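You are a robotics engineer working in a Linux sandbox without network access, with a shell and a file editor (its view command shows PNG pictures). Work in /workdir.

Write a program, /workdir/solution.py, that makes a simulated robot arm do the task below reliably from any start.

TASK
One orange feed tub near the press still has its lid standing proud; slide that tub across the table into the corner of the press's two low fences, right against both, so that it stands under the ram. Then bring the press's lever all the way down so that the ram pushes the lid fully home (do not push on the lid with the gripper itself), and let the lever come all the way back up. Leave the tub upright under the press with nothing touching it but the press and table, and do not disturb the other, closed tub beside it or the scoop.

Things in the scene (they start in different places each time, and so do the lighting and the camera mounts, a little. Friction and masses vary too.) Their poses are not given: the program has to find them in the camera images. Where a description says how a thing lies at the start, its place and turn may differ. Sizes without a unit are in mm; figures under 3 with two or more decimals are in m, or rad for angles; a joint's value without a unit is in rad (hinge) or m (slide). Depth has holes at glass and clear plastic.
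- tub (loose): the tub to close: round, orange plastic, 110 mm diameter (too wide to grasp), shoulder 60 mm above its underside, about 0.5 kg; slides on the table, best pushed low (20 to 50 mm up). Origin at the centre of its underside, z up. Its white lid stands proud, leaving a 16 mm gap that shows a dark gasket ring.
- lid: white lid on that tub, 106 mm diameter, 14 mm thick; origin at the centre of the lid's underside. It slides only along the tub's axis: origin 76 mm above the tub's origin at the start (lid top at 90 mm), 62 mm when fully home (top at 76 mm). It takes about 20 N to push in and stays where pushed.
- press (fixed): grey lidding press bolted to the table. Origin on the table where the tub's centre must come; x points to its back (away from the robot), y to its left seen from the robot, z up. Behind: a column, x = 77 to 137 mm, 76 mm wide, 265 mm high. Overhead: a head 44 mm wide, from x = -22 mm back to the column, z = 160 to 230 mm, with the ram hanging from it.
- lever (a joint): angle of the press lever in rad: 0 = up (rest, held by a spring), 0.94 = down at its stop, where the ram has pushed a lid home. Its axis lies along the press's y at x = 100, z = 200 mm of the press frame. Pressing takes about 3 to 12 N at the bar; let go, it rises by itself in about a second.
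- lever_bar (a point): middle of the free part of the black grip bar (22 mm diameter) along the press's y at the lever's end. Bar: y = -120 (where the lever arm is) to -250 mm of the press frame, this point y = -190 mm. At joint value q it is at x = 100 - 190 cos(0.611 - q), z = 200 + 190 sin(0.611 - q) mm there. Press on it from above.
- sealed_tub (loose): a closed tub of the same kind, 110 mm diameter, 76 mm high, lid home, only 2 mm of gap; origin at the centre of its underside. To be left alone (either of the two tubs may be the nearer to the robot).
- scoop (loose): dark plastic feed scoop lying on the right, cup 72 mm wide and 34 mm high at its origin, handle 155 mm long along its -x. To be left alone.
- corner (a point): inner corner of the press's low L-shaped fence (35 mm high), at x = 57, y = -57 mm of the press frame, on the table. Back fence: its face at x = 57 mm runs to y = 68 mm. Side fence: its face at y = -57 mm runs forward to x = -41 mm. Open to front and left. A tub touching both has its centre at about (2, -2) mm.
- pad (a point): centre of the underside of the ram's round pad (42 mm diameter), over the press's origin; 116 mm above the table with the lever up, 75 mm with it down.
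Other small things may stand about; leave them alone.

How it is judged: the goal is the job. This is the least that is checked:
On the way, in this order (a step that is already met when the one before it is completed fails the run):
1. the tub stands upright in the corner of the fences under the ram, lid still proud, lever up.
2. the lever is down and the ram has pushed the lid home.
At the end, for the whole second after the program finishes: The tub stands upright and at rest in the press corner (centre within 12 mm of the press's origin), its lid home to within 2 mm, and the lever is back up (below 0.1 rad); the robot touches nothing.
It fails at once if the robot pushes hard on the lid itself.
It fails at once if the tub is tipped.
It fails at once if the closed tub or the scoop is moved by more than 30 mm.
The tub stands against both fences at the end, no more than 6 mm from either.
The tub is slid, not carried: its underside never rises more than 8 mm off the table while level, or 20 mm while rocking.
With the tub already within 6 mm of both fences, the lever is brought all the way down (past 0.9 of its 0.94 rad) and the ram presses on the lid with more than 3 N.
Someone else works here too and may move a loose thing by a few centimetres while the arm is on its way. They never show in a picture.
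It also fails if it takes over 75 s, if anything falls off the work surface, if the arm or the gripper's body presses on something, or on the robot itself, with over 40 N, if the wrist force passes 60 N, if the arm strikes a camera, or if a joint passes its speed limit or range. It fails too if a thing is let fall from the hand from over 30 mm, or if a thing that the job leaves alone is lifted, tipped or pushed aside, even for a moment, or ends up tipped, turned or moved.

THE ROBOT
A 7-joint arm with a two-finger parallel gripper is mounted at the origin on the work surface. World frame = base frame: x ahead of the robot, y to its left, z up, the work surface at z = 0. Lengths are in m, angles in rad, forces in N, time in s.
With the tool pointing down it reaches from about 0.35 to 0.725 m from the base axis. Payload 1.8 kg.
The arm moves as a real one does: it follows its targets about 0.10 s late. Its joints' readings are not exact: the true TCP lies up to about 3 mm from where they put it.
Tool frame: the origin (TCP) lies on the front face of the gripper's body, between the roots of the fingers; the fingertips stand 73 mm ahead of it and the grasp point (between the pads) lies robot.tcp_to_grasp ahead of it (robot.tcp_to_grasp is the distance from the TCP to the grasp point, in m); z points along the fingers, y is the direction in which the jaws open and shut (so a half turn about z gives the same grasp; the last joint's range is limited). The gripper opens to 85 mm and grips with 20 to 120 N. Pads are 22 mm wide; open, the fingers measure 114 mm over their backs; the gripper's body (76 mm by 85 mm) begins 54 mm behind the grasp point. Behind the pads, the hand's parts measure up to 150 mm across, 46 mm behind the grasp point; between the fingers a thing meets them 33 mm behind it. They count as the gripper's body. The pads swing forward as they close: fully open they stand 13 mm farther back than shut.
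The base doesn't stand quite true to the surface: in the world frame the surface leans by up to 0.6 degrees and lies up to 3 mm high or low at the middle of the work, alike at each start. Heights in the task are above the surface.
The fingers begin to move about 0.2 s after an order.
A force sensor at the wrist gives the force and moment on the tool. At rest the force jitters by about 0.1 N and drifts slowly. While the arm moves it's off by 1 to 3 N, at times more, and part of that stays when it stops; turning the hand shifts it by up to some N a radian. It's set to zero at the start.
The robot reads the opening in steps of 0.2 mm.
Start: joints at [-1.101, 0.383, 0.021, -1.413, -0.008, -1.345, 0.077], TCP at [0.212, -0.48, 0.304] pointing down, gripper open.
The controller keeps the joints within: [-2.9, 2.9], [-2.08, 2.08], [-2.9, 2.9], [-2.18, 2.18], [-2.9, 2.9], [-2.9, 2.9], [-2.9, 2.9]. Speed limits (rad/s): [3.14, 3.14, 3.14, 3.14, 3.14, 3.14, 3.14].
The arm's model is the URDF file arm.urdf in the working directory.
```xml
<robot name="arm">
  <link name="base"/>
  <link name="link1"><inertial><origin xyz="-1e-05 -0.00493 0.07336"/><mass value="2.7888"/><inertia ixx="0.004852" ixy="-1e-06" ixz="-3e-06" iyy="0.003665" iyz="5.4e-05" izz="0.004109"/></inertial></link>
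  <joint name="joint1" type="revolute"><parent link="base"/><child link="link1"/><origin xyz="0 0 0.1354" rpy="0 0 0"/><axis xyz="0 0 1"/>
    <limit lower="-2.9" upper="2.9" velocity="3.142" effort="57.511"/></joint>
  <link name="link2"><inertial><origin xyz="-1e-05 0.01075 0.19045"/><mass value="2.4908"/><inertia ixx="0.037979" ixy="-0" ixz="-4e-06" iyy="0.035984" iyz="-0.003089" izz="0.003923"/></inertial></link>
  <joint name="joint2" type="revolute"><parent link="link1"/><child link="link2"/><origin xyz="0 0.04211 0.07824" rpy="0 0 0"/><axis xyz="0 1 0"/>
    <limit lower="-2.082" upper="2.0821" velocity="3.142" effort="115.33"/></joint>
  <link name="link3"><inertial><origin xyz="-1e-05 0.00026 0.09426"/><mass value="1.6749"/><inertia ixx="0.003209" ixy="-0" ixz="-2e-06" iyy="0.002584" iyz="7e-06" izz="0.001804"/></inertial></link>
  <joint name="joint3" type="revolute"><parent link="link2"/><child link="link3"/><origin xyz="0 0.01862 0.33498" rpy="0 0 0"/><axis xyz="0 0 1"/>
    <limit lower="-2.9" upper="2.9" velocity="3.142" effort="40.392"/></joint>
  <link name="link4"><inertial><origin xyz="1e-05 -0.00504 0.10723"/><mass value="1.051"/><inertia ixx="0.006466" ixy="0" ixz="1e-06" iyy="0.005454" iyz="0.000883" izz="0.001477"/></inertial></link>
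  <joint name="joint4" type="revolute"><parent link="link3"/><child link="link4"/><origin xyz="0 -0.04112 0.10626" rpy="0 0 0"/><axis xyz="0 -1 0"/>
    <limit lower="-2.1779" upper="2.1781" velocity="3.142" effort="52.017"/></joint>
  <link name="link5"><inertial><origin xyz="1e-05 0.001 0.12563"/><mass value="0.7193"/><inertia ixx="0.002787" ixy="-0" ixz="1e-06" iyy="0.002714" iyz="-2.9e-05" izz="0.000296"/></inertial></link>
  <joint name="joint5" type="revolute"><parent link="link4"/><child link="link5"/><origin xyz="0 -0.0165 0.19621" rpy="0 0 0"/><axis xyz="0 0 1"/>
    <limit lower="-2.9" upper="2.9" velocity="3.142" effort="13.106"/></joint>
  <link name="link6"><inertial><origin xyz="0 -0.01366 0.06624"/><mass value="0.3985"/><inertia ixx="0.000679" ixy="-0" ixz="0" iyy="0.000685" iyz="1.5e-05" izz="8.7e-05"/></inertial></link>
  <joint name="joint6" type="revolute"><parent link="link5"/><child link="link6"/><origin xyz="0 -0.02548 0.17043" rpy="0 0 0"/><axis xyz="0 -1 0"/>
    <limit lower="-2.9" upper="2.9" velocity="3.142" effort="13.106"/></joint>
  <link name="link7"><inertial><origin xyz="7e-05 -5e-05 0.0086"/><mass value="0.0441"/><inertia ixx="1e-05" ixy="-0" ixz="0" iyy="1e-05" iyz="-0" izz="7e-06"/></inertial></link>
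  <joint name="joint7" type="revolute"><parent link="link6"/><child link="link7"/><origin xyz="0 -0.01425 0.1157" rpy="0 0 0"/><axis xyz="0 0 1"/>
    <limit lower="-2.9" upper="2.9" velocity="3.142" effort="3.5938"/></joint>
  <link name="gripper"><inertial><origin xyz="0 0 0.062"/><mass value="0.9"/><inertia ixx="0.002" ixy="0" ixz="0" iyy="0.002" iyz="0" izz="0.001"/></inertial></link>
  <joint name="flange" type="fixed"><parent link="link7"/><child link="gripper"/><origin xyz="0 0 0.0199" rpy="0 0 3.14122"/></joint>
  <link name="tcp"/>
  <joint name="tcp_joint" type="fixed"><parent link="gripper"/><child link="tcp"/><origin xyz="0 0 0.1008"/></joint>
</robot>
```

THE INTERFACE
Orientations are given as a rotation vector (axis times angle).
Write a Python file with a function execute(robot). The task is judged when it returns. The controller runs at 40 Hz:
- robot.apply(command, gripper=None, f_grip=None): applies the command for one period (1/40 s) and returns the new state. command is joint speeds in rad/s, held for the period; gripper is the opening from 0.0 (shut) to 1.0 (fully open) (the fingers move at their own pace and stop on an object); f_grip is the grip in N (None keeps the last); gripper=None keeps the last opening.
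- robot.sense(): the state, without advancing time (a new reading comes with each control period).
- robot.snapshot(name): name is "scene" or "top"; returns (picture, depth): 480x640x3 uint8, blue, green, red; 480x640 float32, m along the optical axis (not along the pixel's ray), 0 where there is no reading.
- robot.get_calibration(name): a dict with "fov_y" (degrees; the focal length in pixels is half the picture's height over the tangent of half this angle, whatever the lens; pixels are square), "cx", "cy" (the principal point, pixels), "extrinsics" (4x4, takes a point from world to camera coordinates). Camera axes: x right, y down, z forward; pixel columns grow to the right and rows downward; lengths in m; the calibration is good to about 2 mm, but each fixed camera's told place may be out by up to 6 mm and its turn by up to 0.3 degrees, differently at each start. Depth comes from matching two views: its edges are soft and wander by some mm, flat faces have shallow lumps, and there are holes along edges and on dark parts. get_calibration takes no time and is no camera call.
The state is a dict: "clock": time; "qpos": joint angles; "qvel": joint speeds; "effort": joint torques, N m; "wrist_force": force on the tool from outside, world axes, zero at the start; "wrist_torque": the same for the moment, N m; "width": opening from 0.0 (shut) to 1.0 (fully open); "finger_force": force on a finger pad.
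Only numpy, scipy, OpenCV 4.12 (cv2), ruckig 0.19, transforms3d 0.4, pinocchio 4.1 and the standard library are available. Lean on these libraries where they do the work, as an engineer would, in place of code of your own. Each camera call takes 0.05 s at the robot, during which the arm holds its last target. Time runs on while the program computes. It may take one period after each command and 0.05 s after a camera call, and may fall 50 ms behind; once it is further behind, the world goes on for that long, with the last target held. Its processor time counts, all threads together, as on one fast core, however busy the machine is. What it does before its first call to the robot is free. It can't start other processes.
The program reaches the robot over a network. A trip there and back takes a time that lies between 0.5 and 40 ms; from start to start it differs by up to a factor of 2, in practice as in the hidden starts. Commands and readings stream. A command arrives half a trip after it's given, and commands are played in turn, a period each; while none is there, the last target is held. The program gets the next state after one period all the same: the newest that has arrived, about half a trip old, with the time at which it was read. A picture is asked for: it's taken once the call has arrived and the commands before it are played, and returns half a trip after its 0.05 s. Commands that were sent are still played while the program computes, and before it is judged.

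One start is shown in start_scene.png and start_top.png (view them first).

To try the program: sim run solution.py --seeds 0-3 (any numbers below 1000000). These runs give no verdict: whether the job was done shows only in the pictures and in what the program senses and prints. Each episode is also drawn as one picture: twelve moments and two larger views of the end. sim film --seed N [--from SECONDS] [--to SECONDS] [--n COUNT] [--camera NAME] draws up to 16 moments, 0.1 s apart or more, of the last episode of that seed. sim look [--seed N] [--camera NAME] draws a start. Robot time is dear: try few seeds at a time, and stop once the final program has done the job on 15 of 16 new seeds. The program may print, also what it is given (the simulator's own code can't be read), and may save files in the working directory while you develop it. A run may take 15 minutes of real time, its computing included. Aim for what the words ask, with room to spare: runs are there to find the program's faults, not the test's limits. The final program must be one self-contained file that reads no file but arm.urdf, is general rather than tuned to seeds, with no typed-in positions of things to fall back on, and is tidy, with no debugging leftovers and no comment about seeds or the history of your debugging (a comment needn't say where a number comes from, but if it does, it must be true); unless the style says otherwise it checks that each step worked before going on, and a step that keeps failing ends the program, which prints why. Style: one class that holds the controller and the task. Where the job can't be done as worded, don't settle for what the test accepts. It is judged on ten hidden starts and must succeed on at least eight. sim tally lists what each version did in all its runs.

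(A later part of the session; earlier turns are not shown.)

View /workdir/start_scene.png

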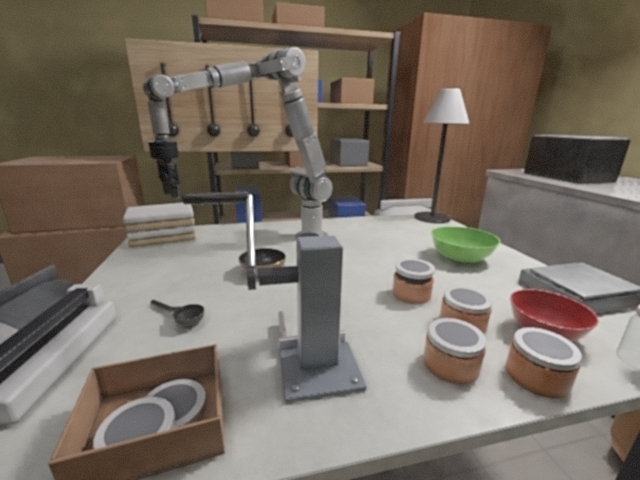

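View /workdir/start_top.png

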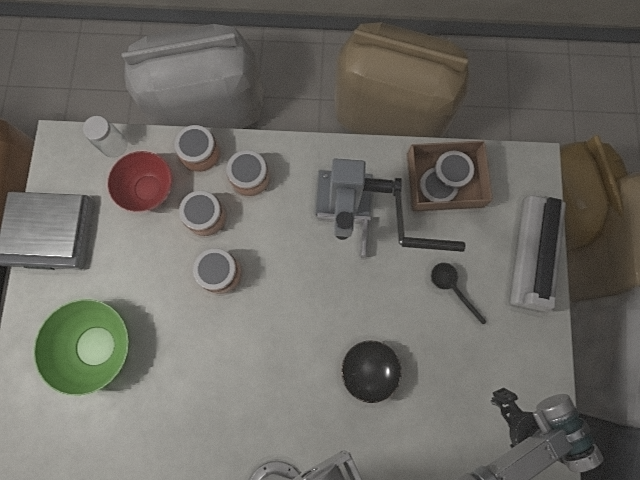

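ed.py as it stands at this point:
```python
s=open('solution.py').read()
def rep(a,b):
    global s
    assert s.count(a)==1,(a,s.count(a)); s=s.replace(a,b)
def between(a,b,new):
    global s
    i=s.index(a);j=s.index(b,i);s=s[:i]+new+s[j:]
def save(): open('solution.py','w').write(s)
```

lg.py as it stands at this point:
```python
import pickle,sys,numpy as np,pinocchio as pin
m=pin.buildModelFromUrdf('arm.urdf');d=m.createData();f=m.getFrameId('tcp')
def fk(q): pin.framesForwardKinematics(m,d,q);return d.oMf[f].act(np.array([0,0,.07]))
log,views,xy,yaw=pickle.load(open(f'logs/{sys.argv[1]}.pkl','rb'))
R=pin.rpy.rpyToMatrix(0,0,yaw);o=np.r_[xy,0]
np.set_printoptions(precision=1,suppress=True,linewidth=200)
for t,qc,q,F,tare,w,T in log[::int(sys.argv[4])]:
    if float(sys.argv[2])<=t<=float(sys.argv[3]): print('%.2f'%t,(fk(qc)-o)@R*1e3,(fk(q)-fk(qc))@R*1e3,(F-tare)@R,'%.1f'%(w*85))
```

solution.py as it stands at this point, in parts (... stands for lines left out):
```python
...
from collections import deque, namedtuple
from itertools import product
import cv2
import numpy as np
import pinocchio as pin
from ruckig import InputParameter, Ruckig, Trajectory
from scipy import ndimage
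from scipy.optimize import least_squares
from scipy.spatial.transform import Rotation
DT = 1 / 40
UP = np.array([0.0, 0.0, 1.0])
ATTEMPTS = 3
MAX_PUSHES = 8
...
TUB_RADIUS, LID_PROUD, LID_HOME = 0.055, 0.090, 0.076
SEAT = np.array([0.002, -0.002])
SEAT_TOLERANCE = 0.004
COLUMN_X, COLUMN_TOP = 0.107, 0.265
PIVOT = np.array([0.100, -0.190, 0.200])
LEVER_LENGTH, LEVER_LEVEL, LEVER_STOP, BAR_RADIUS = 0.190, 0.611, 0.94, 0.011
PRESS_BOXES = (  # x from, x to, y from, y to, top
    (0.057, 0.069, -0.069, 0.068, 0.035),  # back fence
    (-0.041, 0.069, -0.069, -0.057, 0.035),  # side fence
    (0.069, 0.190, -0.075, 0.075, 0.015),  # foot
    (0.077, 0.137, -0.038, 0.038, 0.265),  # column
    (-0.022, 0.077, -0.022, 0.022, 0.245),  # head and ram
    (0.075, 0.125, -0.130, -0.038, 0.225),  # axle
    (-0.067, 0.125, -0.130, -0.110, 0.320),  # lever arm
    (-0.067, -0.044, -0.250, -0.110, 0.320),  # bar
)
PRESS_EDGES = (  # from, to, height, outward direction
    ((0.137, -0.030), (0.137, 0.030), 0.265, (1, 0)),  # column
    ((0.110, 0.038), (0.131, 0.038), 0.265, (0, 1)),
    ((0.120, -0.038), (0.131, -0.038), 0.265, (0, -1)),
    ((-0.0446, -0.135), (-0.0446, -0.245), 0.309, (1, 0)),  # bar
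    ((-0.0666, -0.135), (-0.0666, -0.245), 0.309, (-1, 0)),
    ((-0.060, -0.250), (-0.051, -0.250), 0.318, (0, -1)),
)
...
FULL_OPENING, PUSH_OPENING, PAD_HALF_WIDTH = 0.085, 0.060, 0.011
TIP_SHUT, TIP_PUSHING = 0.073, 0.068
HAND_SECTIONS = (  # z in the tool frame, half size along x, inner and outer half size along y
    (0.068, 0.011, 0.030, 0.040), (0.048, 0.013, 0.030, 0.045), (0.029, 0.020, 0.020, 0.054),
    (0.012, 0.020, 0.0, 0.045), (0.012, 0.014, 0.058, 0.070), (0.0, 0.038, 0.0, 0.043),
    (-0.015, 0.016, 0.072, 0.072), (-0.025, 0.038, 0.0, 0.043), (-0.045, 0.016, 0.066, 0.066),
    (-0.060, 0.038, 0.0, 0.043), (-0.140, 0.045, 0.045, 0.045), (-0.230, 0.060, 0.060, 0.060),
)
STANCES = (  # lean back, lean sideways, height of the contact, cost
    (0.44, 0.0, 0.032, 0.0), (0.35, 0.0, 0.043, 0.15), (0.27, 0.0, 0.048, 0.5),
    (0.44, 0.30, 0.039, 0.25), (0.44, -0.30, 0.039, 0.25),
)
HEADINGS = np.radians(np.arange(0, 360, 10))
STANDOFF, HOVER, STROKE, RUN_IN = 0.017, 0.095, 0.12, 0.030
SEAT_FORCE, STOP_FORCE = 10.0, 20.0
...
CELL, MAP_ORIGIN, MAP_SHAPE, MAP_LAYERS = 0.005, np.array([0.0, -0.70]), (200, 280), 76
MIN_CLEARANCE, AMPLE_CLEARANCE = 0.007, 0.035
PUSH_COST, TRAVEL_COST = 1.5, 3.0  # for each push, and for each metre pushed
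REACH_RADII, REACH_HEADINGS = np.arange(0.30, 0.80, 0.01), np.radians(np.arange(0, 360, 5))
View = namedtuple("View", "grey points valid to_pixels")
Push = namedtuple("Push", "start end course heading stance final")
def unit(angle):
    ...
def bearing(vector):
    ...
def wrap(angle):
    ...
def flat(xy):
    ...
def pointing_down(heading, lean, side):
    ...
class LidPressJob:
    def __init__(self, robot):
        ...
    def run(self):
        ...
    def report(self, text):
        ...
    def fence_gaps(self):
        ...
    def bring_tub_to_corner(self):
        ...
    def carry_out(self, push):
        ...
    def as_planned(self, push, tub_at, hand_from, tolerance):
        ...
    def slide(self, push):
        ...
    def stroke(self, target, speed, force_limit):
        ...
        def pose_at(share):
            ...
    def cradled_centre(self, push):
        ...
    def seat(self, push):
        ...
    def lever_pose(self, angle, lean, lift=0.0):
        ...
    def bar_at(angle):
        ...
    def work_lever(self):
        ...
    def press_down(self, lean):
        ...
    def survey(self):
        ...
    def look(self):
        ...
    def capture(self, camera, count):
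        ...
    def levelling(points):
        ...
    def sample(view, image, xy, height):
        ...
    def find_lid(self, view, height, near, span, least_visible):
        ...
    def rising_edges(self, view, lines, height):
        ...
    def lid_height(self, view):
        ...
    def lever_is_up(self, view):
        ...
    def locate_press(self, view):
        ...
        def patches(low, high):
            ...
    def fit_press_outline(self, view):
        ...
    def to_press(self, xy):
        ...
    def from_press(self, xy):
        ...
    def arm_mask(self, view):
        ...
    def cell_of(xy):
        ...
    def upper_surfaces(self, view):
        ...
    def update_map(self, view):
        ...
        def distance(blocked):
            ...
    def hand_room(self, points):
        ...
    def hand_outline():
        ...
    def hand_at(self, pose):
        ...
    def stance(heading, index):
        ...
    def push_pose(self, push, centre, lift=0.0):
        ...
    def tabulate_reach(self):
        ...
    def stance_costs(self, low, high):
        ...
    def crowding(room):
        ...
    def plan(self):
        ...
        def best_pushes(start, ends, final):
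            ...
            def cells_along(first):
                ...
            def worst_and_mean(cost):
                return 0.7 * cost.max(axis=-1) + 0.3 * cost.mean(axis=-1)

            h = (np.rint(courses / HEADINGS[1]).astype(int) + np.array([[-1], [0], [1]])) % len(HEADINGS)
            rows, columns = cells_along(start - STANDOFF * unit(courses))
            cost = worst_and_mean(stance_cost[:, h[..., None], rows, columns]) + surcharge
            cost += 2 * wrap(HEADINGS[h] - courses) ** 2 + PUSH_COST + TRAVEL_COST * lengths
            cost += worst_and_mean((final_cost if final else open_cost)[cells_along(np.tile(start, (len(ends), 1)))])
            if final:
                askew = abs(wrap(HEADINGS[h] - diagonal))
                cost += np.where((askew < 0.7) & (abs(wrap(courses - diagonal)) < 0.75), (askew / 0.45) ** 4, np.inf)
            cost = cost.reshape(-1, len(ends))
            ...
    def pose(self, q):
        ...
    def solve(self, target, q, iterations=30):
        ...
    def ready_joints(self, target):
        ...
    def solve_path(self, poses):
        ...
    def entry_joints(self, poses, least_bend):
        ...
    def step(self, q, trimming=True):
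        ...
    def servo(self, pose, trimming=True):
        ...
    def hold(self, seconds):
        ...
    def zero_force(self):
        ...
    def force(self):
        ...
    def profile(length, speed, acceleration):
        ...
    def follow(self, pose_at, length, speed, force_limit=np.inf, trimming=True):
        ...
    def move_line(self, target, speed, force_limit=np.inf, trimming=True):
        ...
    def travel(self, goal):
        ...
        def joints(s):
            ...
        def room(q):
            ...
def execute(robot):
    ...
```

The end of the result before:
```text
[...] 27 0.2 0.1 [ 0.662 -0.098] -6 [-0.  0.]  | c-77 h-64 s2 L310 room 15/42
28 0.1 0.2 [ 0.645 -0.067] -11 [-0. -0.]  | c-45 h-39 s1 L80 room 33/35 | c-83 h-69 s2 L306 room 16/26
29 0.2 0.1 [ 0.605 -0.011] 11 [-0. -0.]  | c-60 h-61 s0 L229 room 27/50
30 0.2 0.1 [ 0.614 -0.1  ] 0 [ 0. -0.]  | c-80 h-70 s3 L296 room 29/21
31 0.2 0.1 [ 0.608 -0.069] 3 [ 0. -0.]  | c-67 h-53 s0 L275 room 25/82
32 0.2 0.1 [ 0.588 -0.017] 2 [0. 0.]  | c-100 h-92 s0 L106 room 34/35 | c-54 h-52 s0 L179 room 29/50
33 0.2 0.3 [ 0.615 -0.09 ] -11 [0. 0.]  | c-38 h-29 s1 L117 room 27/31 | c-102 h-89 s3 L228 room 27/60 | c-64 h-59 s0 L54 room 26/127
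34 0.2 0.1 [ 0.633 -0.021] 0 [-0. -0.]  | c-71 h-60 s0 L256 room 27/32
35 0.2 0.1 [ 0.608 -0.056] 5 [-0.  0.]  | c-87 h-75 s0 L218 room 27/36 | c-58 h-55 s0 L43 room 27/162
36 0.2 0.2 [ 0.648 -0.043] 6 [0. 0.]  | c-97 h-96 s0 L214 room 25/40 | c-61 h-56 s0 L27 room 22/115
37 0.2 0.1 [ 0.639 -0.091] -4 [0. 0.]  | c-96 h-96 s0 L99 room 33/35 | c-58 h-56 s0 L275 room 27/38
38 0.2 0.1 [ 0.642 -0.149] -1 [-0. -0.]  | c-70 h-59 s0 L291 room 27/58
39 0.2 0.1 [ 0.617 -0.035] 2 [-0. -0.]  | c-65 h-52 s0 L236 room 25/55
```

```bash
cd /workdir; python3 - <<'E'
from ed import *
rep("""                cost += np.where((askew < 0.7) & (abs(wrap(courses - diagonal)) < 0.75), (askew / 0.45) ** 4, np.inf)
""","""                # From outside the fences the course must not graze their ends.
                enters = abs(wrap(courses - diagonal)) < np.where(lengths < 0.06, 0.95, 0.75)
                cost += np.where((askew < 0.7) & enters, (askew / 0.45) ** 4, np.inf)
""")
save()
E
cat solution.py tail.txt > dbg.py; sim run dbg.py --seeds 1,12,11,14 | tee out.txt
```

```text
seed 1: ran (68.53 s, 4.94 s of it while the program computed)
  peaks (forces smoothed over 0.04 s; joint_speed as a share of its limit): {'wrist_N': 21.31, 'joint_speed': 0.57}
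  printed:
      0.0 s  plan c111 h102 s2 L71 | c141 h132 s1 L87 | c-127 h-118 s2 L275 | c-68 h-58 s4 L208 | c26 h22 s3 L108 | c-16 h-18 s2 L46
      3.4 s     look tub(press) [ 37.8 258.6] bias [ 3.2 -5.9] F [0.6 0.3 0.1]
      5.0 s     look tub(press) [ 37.9 258.8] bias [ 3.2 -5.9] F [-0.2 -0.1  0.4]
      6.8 s     look tub(press) [  8.6 330.3] bias [ 3.2 -5.9] F [ 0.6 -0.9 -2.3]
      8.5 s  gaps to the fences [ -6.6 332.3] mm
      8.5 s  plan c150 h142 s4 L66 | c-132 h-118 s2 L270 | c-64 h-58 s4 L216 | c31 h22 s3 L96 | c-15 h-18 s2 L51
     10.5 s     look tub(press) [  9.1 329.5] bias [ 6.6 -8.2] F [ 0.3  0.2 -0.3]
     12.1 s     look tub(press) [  9.1 329.5] bias [ 6.6 -8.2] F [ 0.2 -0.3 -0.2]
     13.8 s     look tub(press) [-48.8 369.1] bias [ 6.6 -8.2] F [ 0.8 -1.3 -1.9]
     15.4 s  gaps to the fences [ 50.8 371.1] mm
     15.4 s  plan c-130 h-118 s2 L308 | c-62 h-68 s4 L204 | c32 h22 s3 L117 | c-15 h-18 s2 L51
     17.8 s     look tub(press) [-45.8 368. ] bias [ 6.6 -9.4] F [ 0.3  0.2 -0.1]
     19.4 s     look tub(press) [-45.8 367.9] bias [ 6.6 -9.4] F [ 0.1 -0.2 -0.2]
     21.6 s     look tub(press) [-114.3  290.2] bias [ 6.6 -9.4] F [ 0.4  2.5 -1. ]
     23.4 s     look tub(press) [-180.6  214.8] bias [  7.6 -10.8] F [ 1.9  2.7 -0.1]
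     25.2 s     look tub(press) [-245.3  133.4] bias [  7.  -11.6] F [ 2.   2.5 -0.5]
     27.0 s  gaps to the fences [247.3 135.4] mm
     27.0 s  plan c-62 h-68 s4 L203 | c32 h22 s3 L117 | c-15 h-18 s2 L51
     28.6 s     look tub(press) [-245.5  133.3] bias [  6.3 -10.9] F [-0.1 -0.2 -0.4]
     30.2 s     look tub(press) [-245.5  133.3] bias [  6.3 -10.9] F [-0.2  0.1  0.3]
     32.4 s     look tub(press) [-200.4   43.9] bias [  6.3 -10.9] F [-1.7  1.2 -1.1]
     34.2 s     look tub(press) [-150.7  -46.1] bias [  7.7 -11.3] F [-1.4  1.  -0.9]
     35.9 s  gaps to the fences [152.7 -44.1] mm
     35.9 s  plan c33 h22 s3 L120 | c-21 h-18 s2 L52
     38.2 s     look tub(press) [-150.4  -46.2] bias [  7.5 -11.3] F [-0.9 -0.4 -0. ]
     39.8 s     look tub(press) [-150.4  -46.2] bias [  7.5 -11.3] F [-0.   0.2  0.2]
     41.4 s     look tub(press) [-99.9 -15.7] bias [  7.5 -11.3] F [-1.4 -1.6 -1.2]
     42.8 s     look tub(press) [-51.5  20.1] bias [ 7.  -7.9] F [-2.1 -1.3 -1.1]
     44.5 s  gaps to the fences [53.5 22.1] mm
     44.5 s  plan c-20 h-18 s2 L53
     46.4 s     look tub(press) [-51.2  20.1] bias [ 7.6 -7.6] F [-0.1  0.3 -0.4]
     48.0 s     look tub(press) [-51.1  20. ] bias [ 7.6 -7.6] F [0.4 0.1 0.3]
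     49.2 s     look tub(press) [-30.3  13.5] bias [ 7.6 -7.6] F [-2.   0.2 -1.5]
     54.1 s  seated with 8.9 N
     56.2 s     look tub(press) [ 2.8 -1.8] bias [ 7.6 -7.6] F [ 2.3 -0.2  1.3]
     56.2 s  gaps to the fences [-0.8  0.2] mm
     58.8 s     look tub(press) [ 2.9 -1.7] bias [ 7.6 -7.6] F [2.7 0.1 1.3]
     64.1 s     bottom (np.float64(0.958373874110147), np.True_) lean [0. 0.] tip [ -88.3 -191.   148.7] F [-10.7   3.9  17.6]
     67.0 s     look tub(press) [ 2.9 -1.7] bias [ 7.6 -7.6] F [-0.4 -0.8  0.4]
     67.0 s  lever stopped at 0.96 rad, lid top at 76.3 mm
     67.0 s  done: the lid is home and the lever is back up
    KEY 0.598_0.017
seed 12: ran (21.34 s, 1.48 s of it while the program computed)
  peaks (forces smoothed over 0.04 s; joint_speed as a share of its limit): {'wrist_N': 8.39, 'joint_speed': 0.32}
  printed:
      0.0 s  plan c-95 h-94 s1 L144 | c-84 h-84 s4 L36
      3.8 s     look tub(press) [  7.6 181.6] bias [ 0.2 -2.4] F [-0.1 -0.3  0. ]
      5.4 s     look tub(press) [  7.6 181.6] bias [ 0.2 -2.4] F [-0.  -0.2  0. ]
      7.2 s     look tub(press) [  3.8 108.8] bias [ 0.2 -2.4] F [-0.6  2.2 -1.6]
      8.8 s     look tub(press) [-4.7 39.4] bias [ 0.2 -7.8] F [1.2 6.2 2.9]
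     10.4 s  gaps to the fences [ 6.7 41.4] mm
     10.4 s  plan c-86 h-84 s4 L37
     11.8 s     look tub(press) [-4.6 39.3] bias [-0.3 -9.1] F [-0.1  0.1  0.2]
     13.4 s     look tub(press) [-4.6 39.3] bias [-0.3 -9.1] F [-0. -0. -0.]
     17.7 s  seated with 7.1 N
     19.8 s     look tub(press) [ 2.2 21.4] bias [-0.3 -9.1] F [ 0.3 -0.4 -0.3]
     19.8 s  gaps to the fences [-0.2 23.4] mm
    stopped: no way to the corner leaves the other things untouched
    KEY 0.597_0.032
seed 11: ran (37.08 s, 1.63 s of it while the program computed)
  peaks (forces smoothed over 0.04 s; joint_speed as a share of its limit): {'wrist_N': 21.22, 'joint_speed': 0.4}
  printed:
      0.0 s  plan c-95 h-109 s2 L107 | c-43 h-39 s0 L302
      3.3 s     look tub(press) [-215.4  313.2] bias [ 1.3 -1.1] F [ 0.5  0.3 -0.2]
      5.0 s     look tub(press) [-215.5  313.2] bias [ 1.3 -1.1] F [ 0.1 -0.1 -0.2]
      7.2 s     look tub(press) [-229.7  206.3] bias [ 1.3 -1.1] F [1.5 3.3 0.9]
      8.9 s  gaps to the fences [231.7 208.3] mm
      8.9 s  plan c-42 h-39 s0 L306
     10.6 s     look tub(press) [-229.9  205.8] bias [ 7.1 -1.9] F [-0.6 -0.2  0. ]
     12.2 s     look tub(press) [-229.9  205.8] bias [ 7.1 -1.9] F [-0.1 -0.2  0.4]
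     14.2 s     look tub(press) [-164.5  144.1] bias [ 7.1 -1.9] F [-1.3  1.8  0.7]
     15.9 s     look tub(press) [-93.2  84.2] bias [ 9.8 -1.7] F [-1.1  0.7 -1.3]
     17.6 s     look tub(press) [-25.6  22.9] bias [ 9.8 -2. ] F [-2.3  2.2  1.7]
     22.5 s  seated with 9.3 N
     24.6 s     look tub(press) [ 3.2 -1.4] bias [ 9.9 -2.7] F [ 2.4 -2.5 -1.6]
     24.6 s  gaps to the fences [-1.2  0.6] mm
     27.4 s     look tub(press) [ 2.9 -1.7] bias [ 9.9 -2.7] F [ 2.9 -2.6 -1.9]
     32.7 s     bottom (np.float64(0.9497303746401278), np.True_) lean [0. 0.] tip [ -87.6 -190.4  150.2] F [-9.7  5.7 17.3]
     35.5 s     look tub(press) [ 3.5 -1.3] bias [ 9.9 -2.7] F [ 0.1  0.  -0.1]
     35.5 s  lever stopped at 0.95 rad, lid top at 77.7 mm
     35.5 s  done: the lid is home and the lever is back up
    KEY 0.605_-0.082
seed 14: ran (49.71 s, 2.25 s of it while the program computed)
  peaks (forces smoothed over 0.04 s; joint_speed as a share of its limit): {'wrist_N': 23.19, 'joint_speed': 0.38}
  printed:
      0.0 s  plan c-68 h-56 s0 L248
      3.2 s     look tub(press) [-93.2 232.2] bias [-1.3  0.1] F [0.7 0.  0.4]
      4.8 s     look tub(press) [-93.2 232.2] bias [-1.3  0.1] F [-0.1  0.1 -0.1]
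      7.0 s     look tub(press) [-59.6 139.8] bias [-1.3  0.1] F [-3.7  2.4  3.5]
      7.5 s  the tub met resistance
      9.6 s     look tub(press) [-55.1 134. ] bias [ 5.8 -8.3] F [-0.5 -0.2 -0.3]
      9.6 s  gaps to the fences [ 57.1 136. ] mm
      9.6 s  plan c-68 h-56 s0 L142
     10.5 s     look tub(press) [-55. 134.] bias [ 5.8 -8.3] F [-0.4  0.1 -0.4]
     12.1 s     look tub(press) [-55.1 134. ] bias [ 5.8 -8.3] F [-0.3  0.1  0.1]
     14.3 s     look tub(press) [-12.4  30.9] bias [ 5.8 -8.3] F [-1.5  1.8 -0.4]
     17.9 s  seated with 2.3 N
     19.8 s     look tub(press) [3.1 9.2] bias [ 5.3 -8.6] F [ 1.9 -2.  -0.6]
     19.8 s  gaps to the fences [-1.1 11.2] mm
     19.8 s  plan c-65 h-56 s0 L9
     20.6 s     look tub(press) [3.3 9.1] bias [ 5.3 -8.6] F [ 2.  -1.9 -0.2]
     22.2 s     look tub(press) [3.2 9.1] bias [ 5.3 -8.6] F [ 0.1 -0.1 -0.1]
     26.5 s  seated with 8.9 N
     28.6 s     look tub(press) [3.5 2. ] bias [ 5.3 -8.6] F [ 0.1 -0.  -0.1]
     28.6 s  gaps to the fences [-1.5  4. ] mm
     28.6 s  plan c-65 h-56 s0 L6
     29.3 s     look tub(press) [3.4 2.1] bias [ 5.3 -8.6] F [ 0.3 -0.1 -0.2]
     31.0 s     look tub(press) [3.5 2.1] bias [ 5.3 -8.6] F [0.  0.  0.3]
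     35.3 s  seated with 9.4 N
     37.3 s     look tub(press) [ 3.5 -0.9] bias [ 5.3 -8.6] F [ 0.3 -0.2 -0.3]
     37.3 s  gaps to the fences [-1.5  1.1] mm
     40.1 s     look tub(press) [ 3.4 -0.9] bias [ 5.3 -8.6] F [-0.2  0.3 -0.1]
     45.3 s     bottom (np.float64(0.9457637351258636), np.True_) lean [ 0.1  -0.16] tip [ -88.3 -189.8  150.1] F [-14.    7.1  16.4]
     48.1 s     look tub(press) [ 3.6 -0.7] bias [ 5.3 -8.6] F [ 0.  -0.5  0.1]
     48.1 s  lever stopped at 0.95 rad, lid top at 75.9 mm
     48.1 s  done: the lid is home and the lever is back up
    KEY 0.653_-0.059
seed 1 drawn, picture: /workdir/pics/film_50_1.png
seed 11 drawn, picture: /workdir/pics/film_50_11.png
seed 12 drawn, picture: /workdir/pics/film_50_12.png
seed 14 drawn, picture: /workdir/pics/film_50_14.png
4 run
```

```bash
cd /workdir; python3 lg.py 0.653_-0.059 4.8 8.6 3; echo; python3 lg.py 0.653_-0.059 12 19 6; echo; python3 lg.py 0.597_0.032 7 9.4 4; echo; python3 lg.py 0.597_0.032 13.4 18.5 6; sim film --seed 14 --from 5.2 --to 7.7 --n 6 --camera scene
```

View /workdir/pics/film_50_12.png

```text
4.81 [-131.6  294.    25.5] [ 0.3 -0.5  1.2] [-0.   0.1 -0.1] 59.9
5.07 [-131.6  294.    25.5] [ 0.2 -0.5  0.9] [0.1 0.1 0. ] 59.9
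5.14 [-131.6  294.    25.5] [ 0.2 -0.5  0.8] [ 0.  -0.2 -0.1] 59.9
5.22 [-131.3  293.3   25.5] [-0.2  0.2  0.6] [-0.  -0.4 -0. ] 59.9
5.29 [-130.1  290.2   25.5] [-1.4  3.5  0.4] [ 0.  -0.1 -0.1] 59.9
5.37 [-127.9  284.6   25.5] [-3.6  8.8 -0.2] [ 0.1 -0.3  0.1] 59.9
5.44 [-125.4  278.3   25.5] [-5.  11.4 -1.3] [-2.2 -0.7 -0.6] 59.9
5.52 [-122.9  272.1   25.5] [-3.6  8.6 -1.2] [0.1 0.2 0.5] 59.9
5.59 [-120.4  265.8   25.5] [-3.8  6.3 -2. ] [ 0.1 -0.4 -0.8] 59.9
5.67 [-117.9  259.5   25.5] [-3.9  7.8 -1.9] [-0.7  1.8 -2. ] 59.9
5.74 [-115.5  253.2   25.5] [-4.8 12.3 -1.7] [-2.5  6.5 -0.3] 59.9
5.82 [-113.   247.    25.4] [-3.5 10.6 -0.6] [ 0.3  2.1 -2.2] 59.9
5.89 [-110.5  240.7   25.4] [-3.8  8.1 -0.2] [-0.6  2.6 -3.1] 59.9
5.97 [-108.   234.4   25.2] [-3.9  7.3 -0. ] [-1.6  2.6 -2.3] 59.9
6.04 [-105.5  228.1   25.2] [-3.6  6.7  0.3] [-1.2  1.6 -2.5] 59.9
6.12 [-103.   221.9   25.1] [-3.1  6.2  0.7] [-1.6  2.2 -3.1] 59.9
6.19 [-100.5  215.6   25. ] [-2.8  6.2  1. ] [-0.   2.7 -2.7] 59.9
6.27 [-98.  209.3  24.9] [-2.6  6.5  1.1] [-1.3  3.  -2.8] 59.9
6.34 [-95.6 203.   24.7] [-2.5  6.9  1.2] [-2.1  2.2 -3. ] 59.9
6.42 [-93.1 196.8  24.6] [-2.5  7.2  1.4] [-1.1  2.2 -2.5] 59.9
6.49 [-90.6 190.5  24.6] [-2.4  7.4  1.6] [-1.   2.5 -2.4] 59.9
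6.57 [-88.1 184.3  24.5] [-2.5  7.4  1.7] [-0.9  2.  -2.1] 59.9
6.64 [-86.2 179.5  24.4] [-2.2  6.1  1.9] [-0.5  2.2 -2.8] 59.9
6.72 [-85.4 177.4  24.3] [-1.2  2.7  2.2] [-0.7  2.  -2.7] 59.9
6.79 [-85.3 177.1  24.2] [-0.5 -0.3  1.8] [-0.4  1.7 -2.8] 59.9
6.87 [-85.3 177.1  24.2] [-0.3 -0.5  1.4] [-1.9  2.8  0.8] 59.9
6.94 [-85.3 177.1  24.2] [-0.2 -0.5  1.1] [-2.6  2.8  2.6] 59.9
7.24 [-85.3 177.1  24.2] [ 0.1 -0.4  0.2] [-3.4  2.6  4.7] 59.9
7.32 [-84.9 176.3  24.4] [-0.1  0.3 -0.2] [-3.2  2.8  4.6] 59.9
7.39 [-83.6 173.2  24.6] [-1.3  3.4 -0.6] [-4.1  3.7  5.9] 59.9
7.47 [-81.3 167.7  25. ] [-3.4  8.6 -1.3] [-6.8  7.   9.5] 59.9
7.54 [-80.5 165.8  25.1] [-3.3  9.6 -1.8] [-8.9  9.7 11.8] 60.1
7.62 [-81.  167.1  24.9] [ 0.3  4.3 -1. ] [-2.8  4.2  3.3] 59.9
7.69 [-82.2 170.3  24.4] [ 1.7  0.5 -0.5] [-2.8  2.9  3.9] 59.9
7.77 [-83.5 173.7  23.9] [ 2.9 -2.7  0.1] [-1.8  0.9  2.6] 59.9
7.84 [-84.2 175.5  23.7] [ 3.  -3.4 -0. ] [-0.6  0.4 -0.3] 59.9
7.92 [-84.3 175.8  23.6] [ 2.6 -2.1 -0.2] [-0.2 -0.  -0.1] 59.9
7.99 [-84.5 176.1  23.6] [ 2.5 -1.  -0.2] [ 0.2  0.1 -0.1] 59.9
8.07 [-85.8 178.   23.6] [ 3.4 -2.3 -0.2] [0.3 0.1 0.3] 59.9
8.14 [-88.4 181.8  23.6] [ 4.  -5.9 -1.1] [0.6 0.3 0.1] 59.9
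8.22 [-91.3 186.1  23.6] [ 3.9 -8.2 -1.8] [ 0.6  0.1 -0.3] 59.9
8.29 [-93.2 189.   23.6] [ 2.2 -5.1 -2.9] [-0.7 -0.5  0.2] 59.9
8.37 [-93.8 189.9  23.6] [ 0.8 -0.3 -2.4] [-0.6 -0.4  0.4] 59.9
8.44 [-93.8 189.9  23.6] [-0.3  3.  -2.2] [-0.6  0.5 -0.2] 59.9
8.52 [-93.8 189.9  23.7] [-0.   1.4 -1.5] [ 0.1  0.1 -0. ] 59.9
8.59 [-93.8 189.9  25.2] [-0.  -0.2 -2.3] [-0.2 -0.1 -0.5] 59.9

12.02 [-87.3 186.8  25.5] [-0.1 -0.2  1.1] [-0.4 -0.2  0.1] 59.9
12.36 [-87.3 186.8  25.5] [-0.1 -0.1  0.7] [-0.1  0.   0.1] 59.9
12.51 [-87.  186.   25.5] [-0.4  0.6  0.4] [ 0.  -0.1 -0.1] 59.9
12.66 [-83.5 177.4  25.5] [-3.2  9.4 -0. ] [-0.  -0.1  0.2] 59.9
12.81 [-78.5 164.9  25.5] [-4.5  8.  -0.5] [ 0.9 -0.3  0.1] 59.9
12.96 [-73.5 152.3  25.7] [-5.5 13.1 -1.7] [-2.5  6.4  1.9] 59.9
13.11 [-68.4 139.8  25.7] [-4.7  9.4 -1.3] [-1.6  4.2  0.6] 59.9
13.26 [-63.4 127.3  25.6] [-3.6  6.5 -0.5] [-0.6  2.1 -2.2] 59.9
13.41 [-58.3 114.8  25.4] [-3.1  4.8  0.3] [-1.4  1.9 -3. ] 59.9
13.56 [-53.3 102.2  25.2] [-2.6  5.2  0.9] [-0.7  1.5 -3.3] 59.9
13.71 [-48.3  89.7  25. ] [-2.3  5.3  1.5] [-1.   1.5 -3.2] 59.9
13.86 [-43.2  77.2  24.8] [-2.4  6.   1.4] [-1.1  0.9 -2.5] 59.9
14.01 [-39.5  67.8  24.6] [-1.6  5.2  0.8] [-0.5  2.4 -2.1] 59.9
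14.16 [-39.1  66.8  24.5] [0.2 0.8 0.8] [-1.   1.9 -1.3] 59.9
14.31 [-39.1  66.8  24.5] [0.2 0.8 0.6] [-1.3  2.  -0.4] 59.9
14.65 [-39.1  66.8  24.5] [0.2 0.8 0.4] [ 0.  -0.   0.5] 59.9
14.80 [-38.   64.5  24.6] [-0.7  3.  -0. ] [-0.8  1.3  1.8] 59.9
14.95 [-37.   61.8  25.2] [-1.3  5.2 -0.9] [-3.5  4.3  5. ] 59.9
15.10 [-36.7  60.3  25.8] [-0.2  4.4 -1.2] [-1.4  2.2  1.8] 59.9
15.25 [-36.2  58.7  26.2] [ 0.2  4.3 -1.3] [-0.3  1.8  0.1] 59.9
15.40 [-35.4  56.9  26.1] [ 0.1  3.5 -0.9] [ 0.3  1.3 -1.2] 59.9
15.55 [-34.5  55.   25.8] [-0.1  2.9 -0.7] [ 0.6  0.9 -1. ] 59.9
15.70 [-33.7  53.2  25.6] [-0.3  2.3 -0.5] [ 0.5  1.3 -0.9] 59.9
15.85 [-32.9  51.4  25.4] [-0.4  2.  -0.3] [ 0.4  1.7 -0.8] 59.9
16.00 [-31.2  50.5  25.3] [-1.2  1.  -0.2] [-0.8  1.8 -0.3] 59.9
16.15 [-29.4  50.   25.3] [-1.8  0.2 -0.3] [-0.9  1.8  0.3] 59.9
16.30 [-27.6  49.4  25.3] [-2.5 -0.8 -0.3] [-0.9  1.4 -0.3] 59.9
16.45 [-25.8  48.7  25.4] [-2.4 -1.  -0.4] [-1.4  0.2  0.2] 59.9
16.60 [-24.2  47.9  25.5] [-2.4 -0.8 -0.5] [-2.6  0.7  1. ] 59.9
16.75 [-23.5  47.5  25.6] [-1.3 -1.1 -0.5] [-2.3 -0.3  0.5] 59.9
16.90 [-23.5  47.5  25.6] [-0.9 -1.1 -0.5] [-2.7 -1.1  0.7] 59.9
17.05 [-23.5  47.5  25.6] [-0.9 -1.  -0.5] [-2.9 -1.   0.3] 59.9
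17.20 [-23.5  47.5  25.6] [-0.9 -0.9 -0.5] [-3.  -1.2  0.4] 59.9
17.35 [-23.5  47.5  25.6] [-0.8 -0.9 -0.5] [-2.9 -1.   0.1] 59.9
17.50 [-23.5  47.5  25.6] [ 0.2 -0.6 -0.2] [-1.8 -1.4 -0.6] 59.9
17.65 [-23.5  47.5  25.6] [ 0.2 -0.6 -0.3] [-1.9 -1.4 -0.7] 59.9
17.80 [-23.5  47.5  25.6] [ 0.2 -0.7 -0.2] [-1.8 -1.5 -0.4] 59.9
17.95 [-23.5  47.4  25.6] [ 0.1 -0.5 -0.2] [-2.  -1.4 -0.6] 59.9
18.10 [-23.4  46.8  25.4] [ 0.1 -0.  -0. ] [-2.  -1.4 -0.4] 59.9
18.25 [-25.6  50.2  25.4] [ 2.4 -3.3  0. ] [-2.1 -2.1 -1.2] 59.9
18.40 [-31.1  58.3  25.4] [ 8.8 -2.7  0.1] [ 1.9 -2.6 -1. ] 59.9
18.55 [-32.8  60.9  25.4] [ 3.3  5.1 -0.9] [ 0.5 -1.5 -0.3] 59.9
18.70 [-32.8  60.9  25.7] [ 1.9  3.4 -0.5] [ 1.4 -2.4 -0.3] 59.9
18.85 [-32.8  60.9  33.7] [-0.8 -0.8 -6.1] [ 1.6 -1.7 -0.9] 59.9
19.00 [-32.8  60.9  55. ] [ -5.3  -5.7 -15.1] [ 0.9 -3.3 -1.3] 59.9

7.02 [  5.4 163.1  37.4] [ 3.7 -7.1  3. ] [-0.2  2.2 -0.9] 59.9
7.12 [  5.4 163.1  37.4] [ 3.4 -6.8  2.8] [-0.5  2.2 -2.2] 59.9
7.42 [  5.4 163.1  37.4] [ 3.6 -6.8  3.1] [-0.9  1.8 -1.7] 59.9
7.53 [  5.3 161.6  37.3] [ 3.8 -5.1  3.2] [-0.6  1.8 -1.9] 59.9
7.62 [  4.8 155.2  37.2] [3.  1.5 2.3] [-0.3  2.5 -1.5] 59.9
7.72 [  4.1 146.3  37.1] [1.2 9.3 1.5] [ 0.2  4.9 -1.1] 59.9
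7.83 [  3.4 137.3  37.1] [ 0.7 10.8  1.5] [ 0.5  4.7 -0.7] 59.9
7.92 [  2.6 128.4  37. ] [ 1.  10.   1.3] [0.6 4.7 1. ] 59.9
8.03 [  1.9 119.4  37.1] [ 1.  10.4  1.2] [0.8 5.4 0.8] 59.9
8.12 [  1.2 110.4  37.1] [ 1.  10.1  1.1] [-0.1  5.7  1.2] 59.9
8.22 [  0.5 101.4  37.2] [ 1.  10.1  1. ] [0.5 6.9 1.5] 59.9
8.32 [-0.2 92.7 37.3] [ 1.  10.2  0.9] [0.6 6.  2.2] 59.9
8.43 [-0.6 87.  37.4] [0.8 7.1 0.8] [0.3 5.8 2.7] 59.9
8.53 [-0.7 85.9 37.5] [0.6 1.3 0.8] [0.1 4.9 1.8] 59.9
8.62 [-0.7 85.9 37.5] [ 0.6 -0.1  0.7] [0.2 5.8 2.7] 59.9
8.72 [-0.7 85.9 37.5] [ 0.6 -0.1  0.6] [0.5 6.1 3. ] 59.9
9.01 [-0.7 86.2 37.6] [ 0.6 -0.4  0.6] [0.4 6.  3.1] 59.9
9.11 [-0.3 89.9 37.7] [ 0.2 -4.1  0.5] [0.4 6.1 3. ] 59.9
9.21 [ 0.4 96.6 37.9] [ -0.5 -10.6   1. ] [ 0.   2.5 -1.4] 59.9
9.31 [  0.9 101.8  38.1] [  0.8 -14.8   2.1] [-0.5  0.1 -0.2] 59.9

13.69 [-13.  102.8  32.8] [ 0.2 -0.7  0.7] [-0.2 -0.4  0.4] 59.9
13.84 [-12.7 100.2  32.8] [-0.4  1.6  0. ] [0.1 0.1 0.4] 59.9
13.99 [-12.2  96.5  32.8] [-1.9  4.2 -2. ] [ 0.2 -0.   0. ] 59.9
14.14 [-11.7  92.8  32.8] [-2.2  5.  -2.5] [ 0.5  0.2 -0.2] 59.9
14.29 [-11.2  89.1  32.8] [-0.8  3.9 -0.1] [ 0.3 -0.4  0.1] 59.9
14.44 [-10.7  85.4  32.8] [0.1 1.9 0.8] [ 0.6  1.  -0.1] 59.9
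14.59 [-10.2  81.6  32.9] [-1.   5.2  0.5] [0.2 2.9 0.7] 59.9
14.74 [-9.6 78.4 33.1] [-2.1  6.9 -0.1] [0.1 6.9 3.5] 59.9
14.89 [-9.  77.8 33.8] [-3.   6.7 -0.7] [-1.   6.9  3.3] 59.9
15.04 [-8.4 77.2 34.5] [-3.6  7.2 -1.4] [-0.7  7.2  3.3] 59.9
15.19 [-7.8 76.8 35.2] [-4.2  7.5 -2.2] [-0.9  7.2  2.2] 59.9
15.34 [-7.4 75.8 35.3] [-3.4  4.5 -1.7] [-1.2  3.4 -1.8] 59.9
15.49 [-6.8 74.5 34.9] [-3.   2.7 -0.9] [-0.9  3.6 -1.9] 59.9
15.64 [-6.2 73.1 34.4] [-2.4  1.4 -0. ] [-0.8  2.9 -1.7] 59.9
15.79 [-5.4 71.8 34. ] [-2.5  1.4  0.6] [-1.1  3.4 -2.1] 59.9
15.94 [-4.4 70.8 33.6] [-2.4  1.7  1.4] [-1.6  2.9 -1.4] 59.9
16.09 [-3.5 69.7 33.3] [-2.6  2.   0.5] [-2.3  3.4 -1. ] 59.9
16.24 [-2.8 68.7 33.3] [-3.1  2.9 -0. ] [-3.8  3.9  1.4] 59.9
16.39 [-2.3 67.8 33.7] [-3.5  3.7 -0.5] [-4.3  4.2  1.9] 59.9
16.54 [-1.9 67.  34.2] [-3.9  4.5 -1. ] [-4.2  4.8  2.1] 59.9
16.69 [-1.5 66.4 34.7] [-4.3  5.2 -1.5] [-4.4  4.9  2.2] 59.9
16.84 [-1.2 65.7 35.1] [-3.5  5.  -1.8] [-3.3  4.4  0.3] 59.9
16.99 [-0.5 64.7 35. ] [-3.1  3.4 -1.3] [-3.6  3.5 -0.8] 59.9
17.14 [ 0.1 63.7 34.9] [-3.6  4.3 -1.2] [-4.1  3.9 -0.4] 59.9
17.29 [ 0.5 62.9 34.9] [-4.1  5.1 -1.4] [-4.3  4.7  0.4] 59.9
17.44 [ 0.9 62.2 35. ] [-4.4  5.7 -1.6] [-4.5  5.   0.8] 59.9
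17.59 [ 1.  61.9 35.1] [-4.5  6.  -1.7] [-4.7  5.6  1.2] 59.9
17.74 [ 1.  61.9 35.1] [-4.5  6.  -1.8] [-4.9  5.3  1.2] 59.9
17.89 [-0.9 64.3 34.5] [-2.6  3.6 -1.1] [-4.7  5.2  1.3] 59.9
18.04 [-2.6 66.5 33.9] [-0.8  1.5 -0.3] [-5.1  3.6  0. ] 59.9
18.19 [-2.7 68.1 33.9] [-0.7 -0.  -0.4] [-4.6  3.3  0.2] 59.9
18.34 [-3.7 77.2 33.9] [ 0.4 -8.9 -0.1] [-4.1  0.6 -2. ] 59.9
18.49 [-4.3 83.3 33.9] [  5.1 -10.6   3.1] [0.2 0.1 0.3] 59.9
picture: /workdir/pics/part_1_14.png
```

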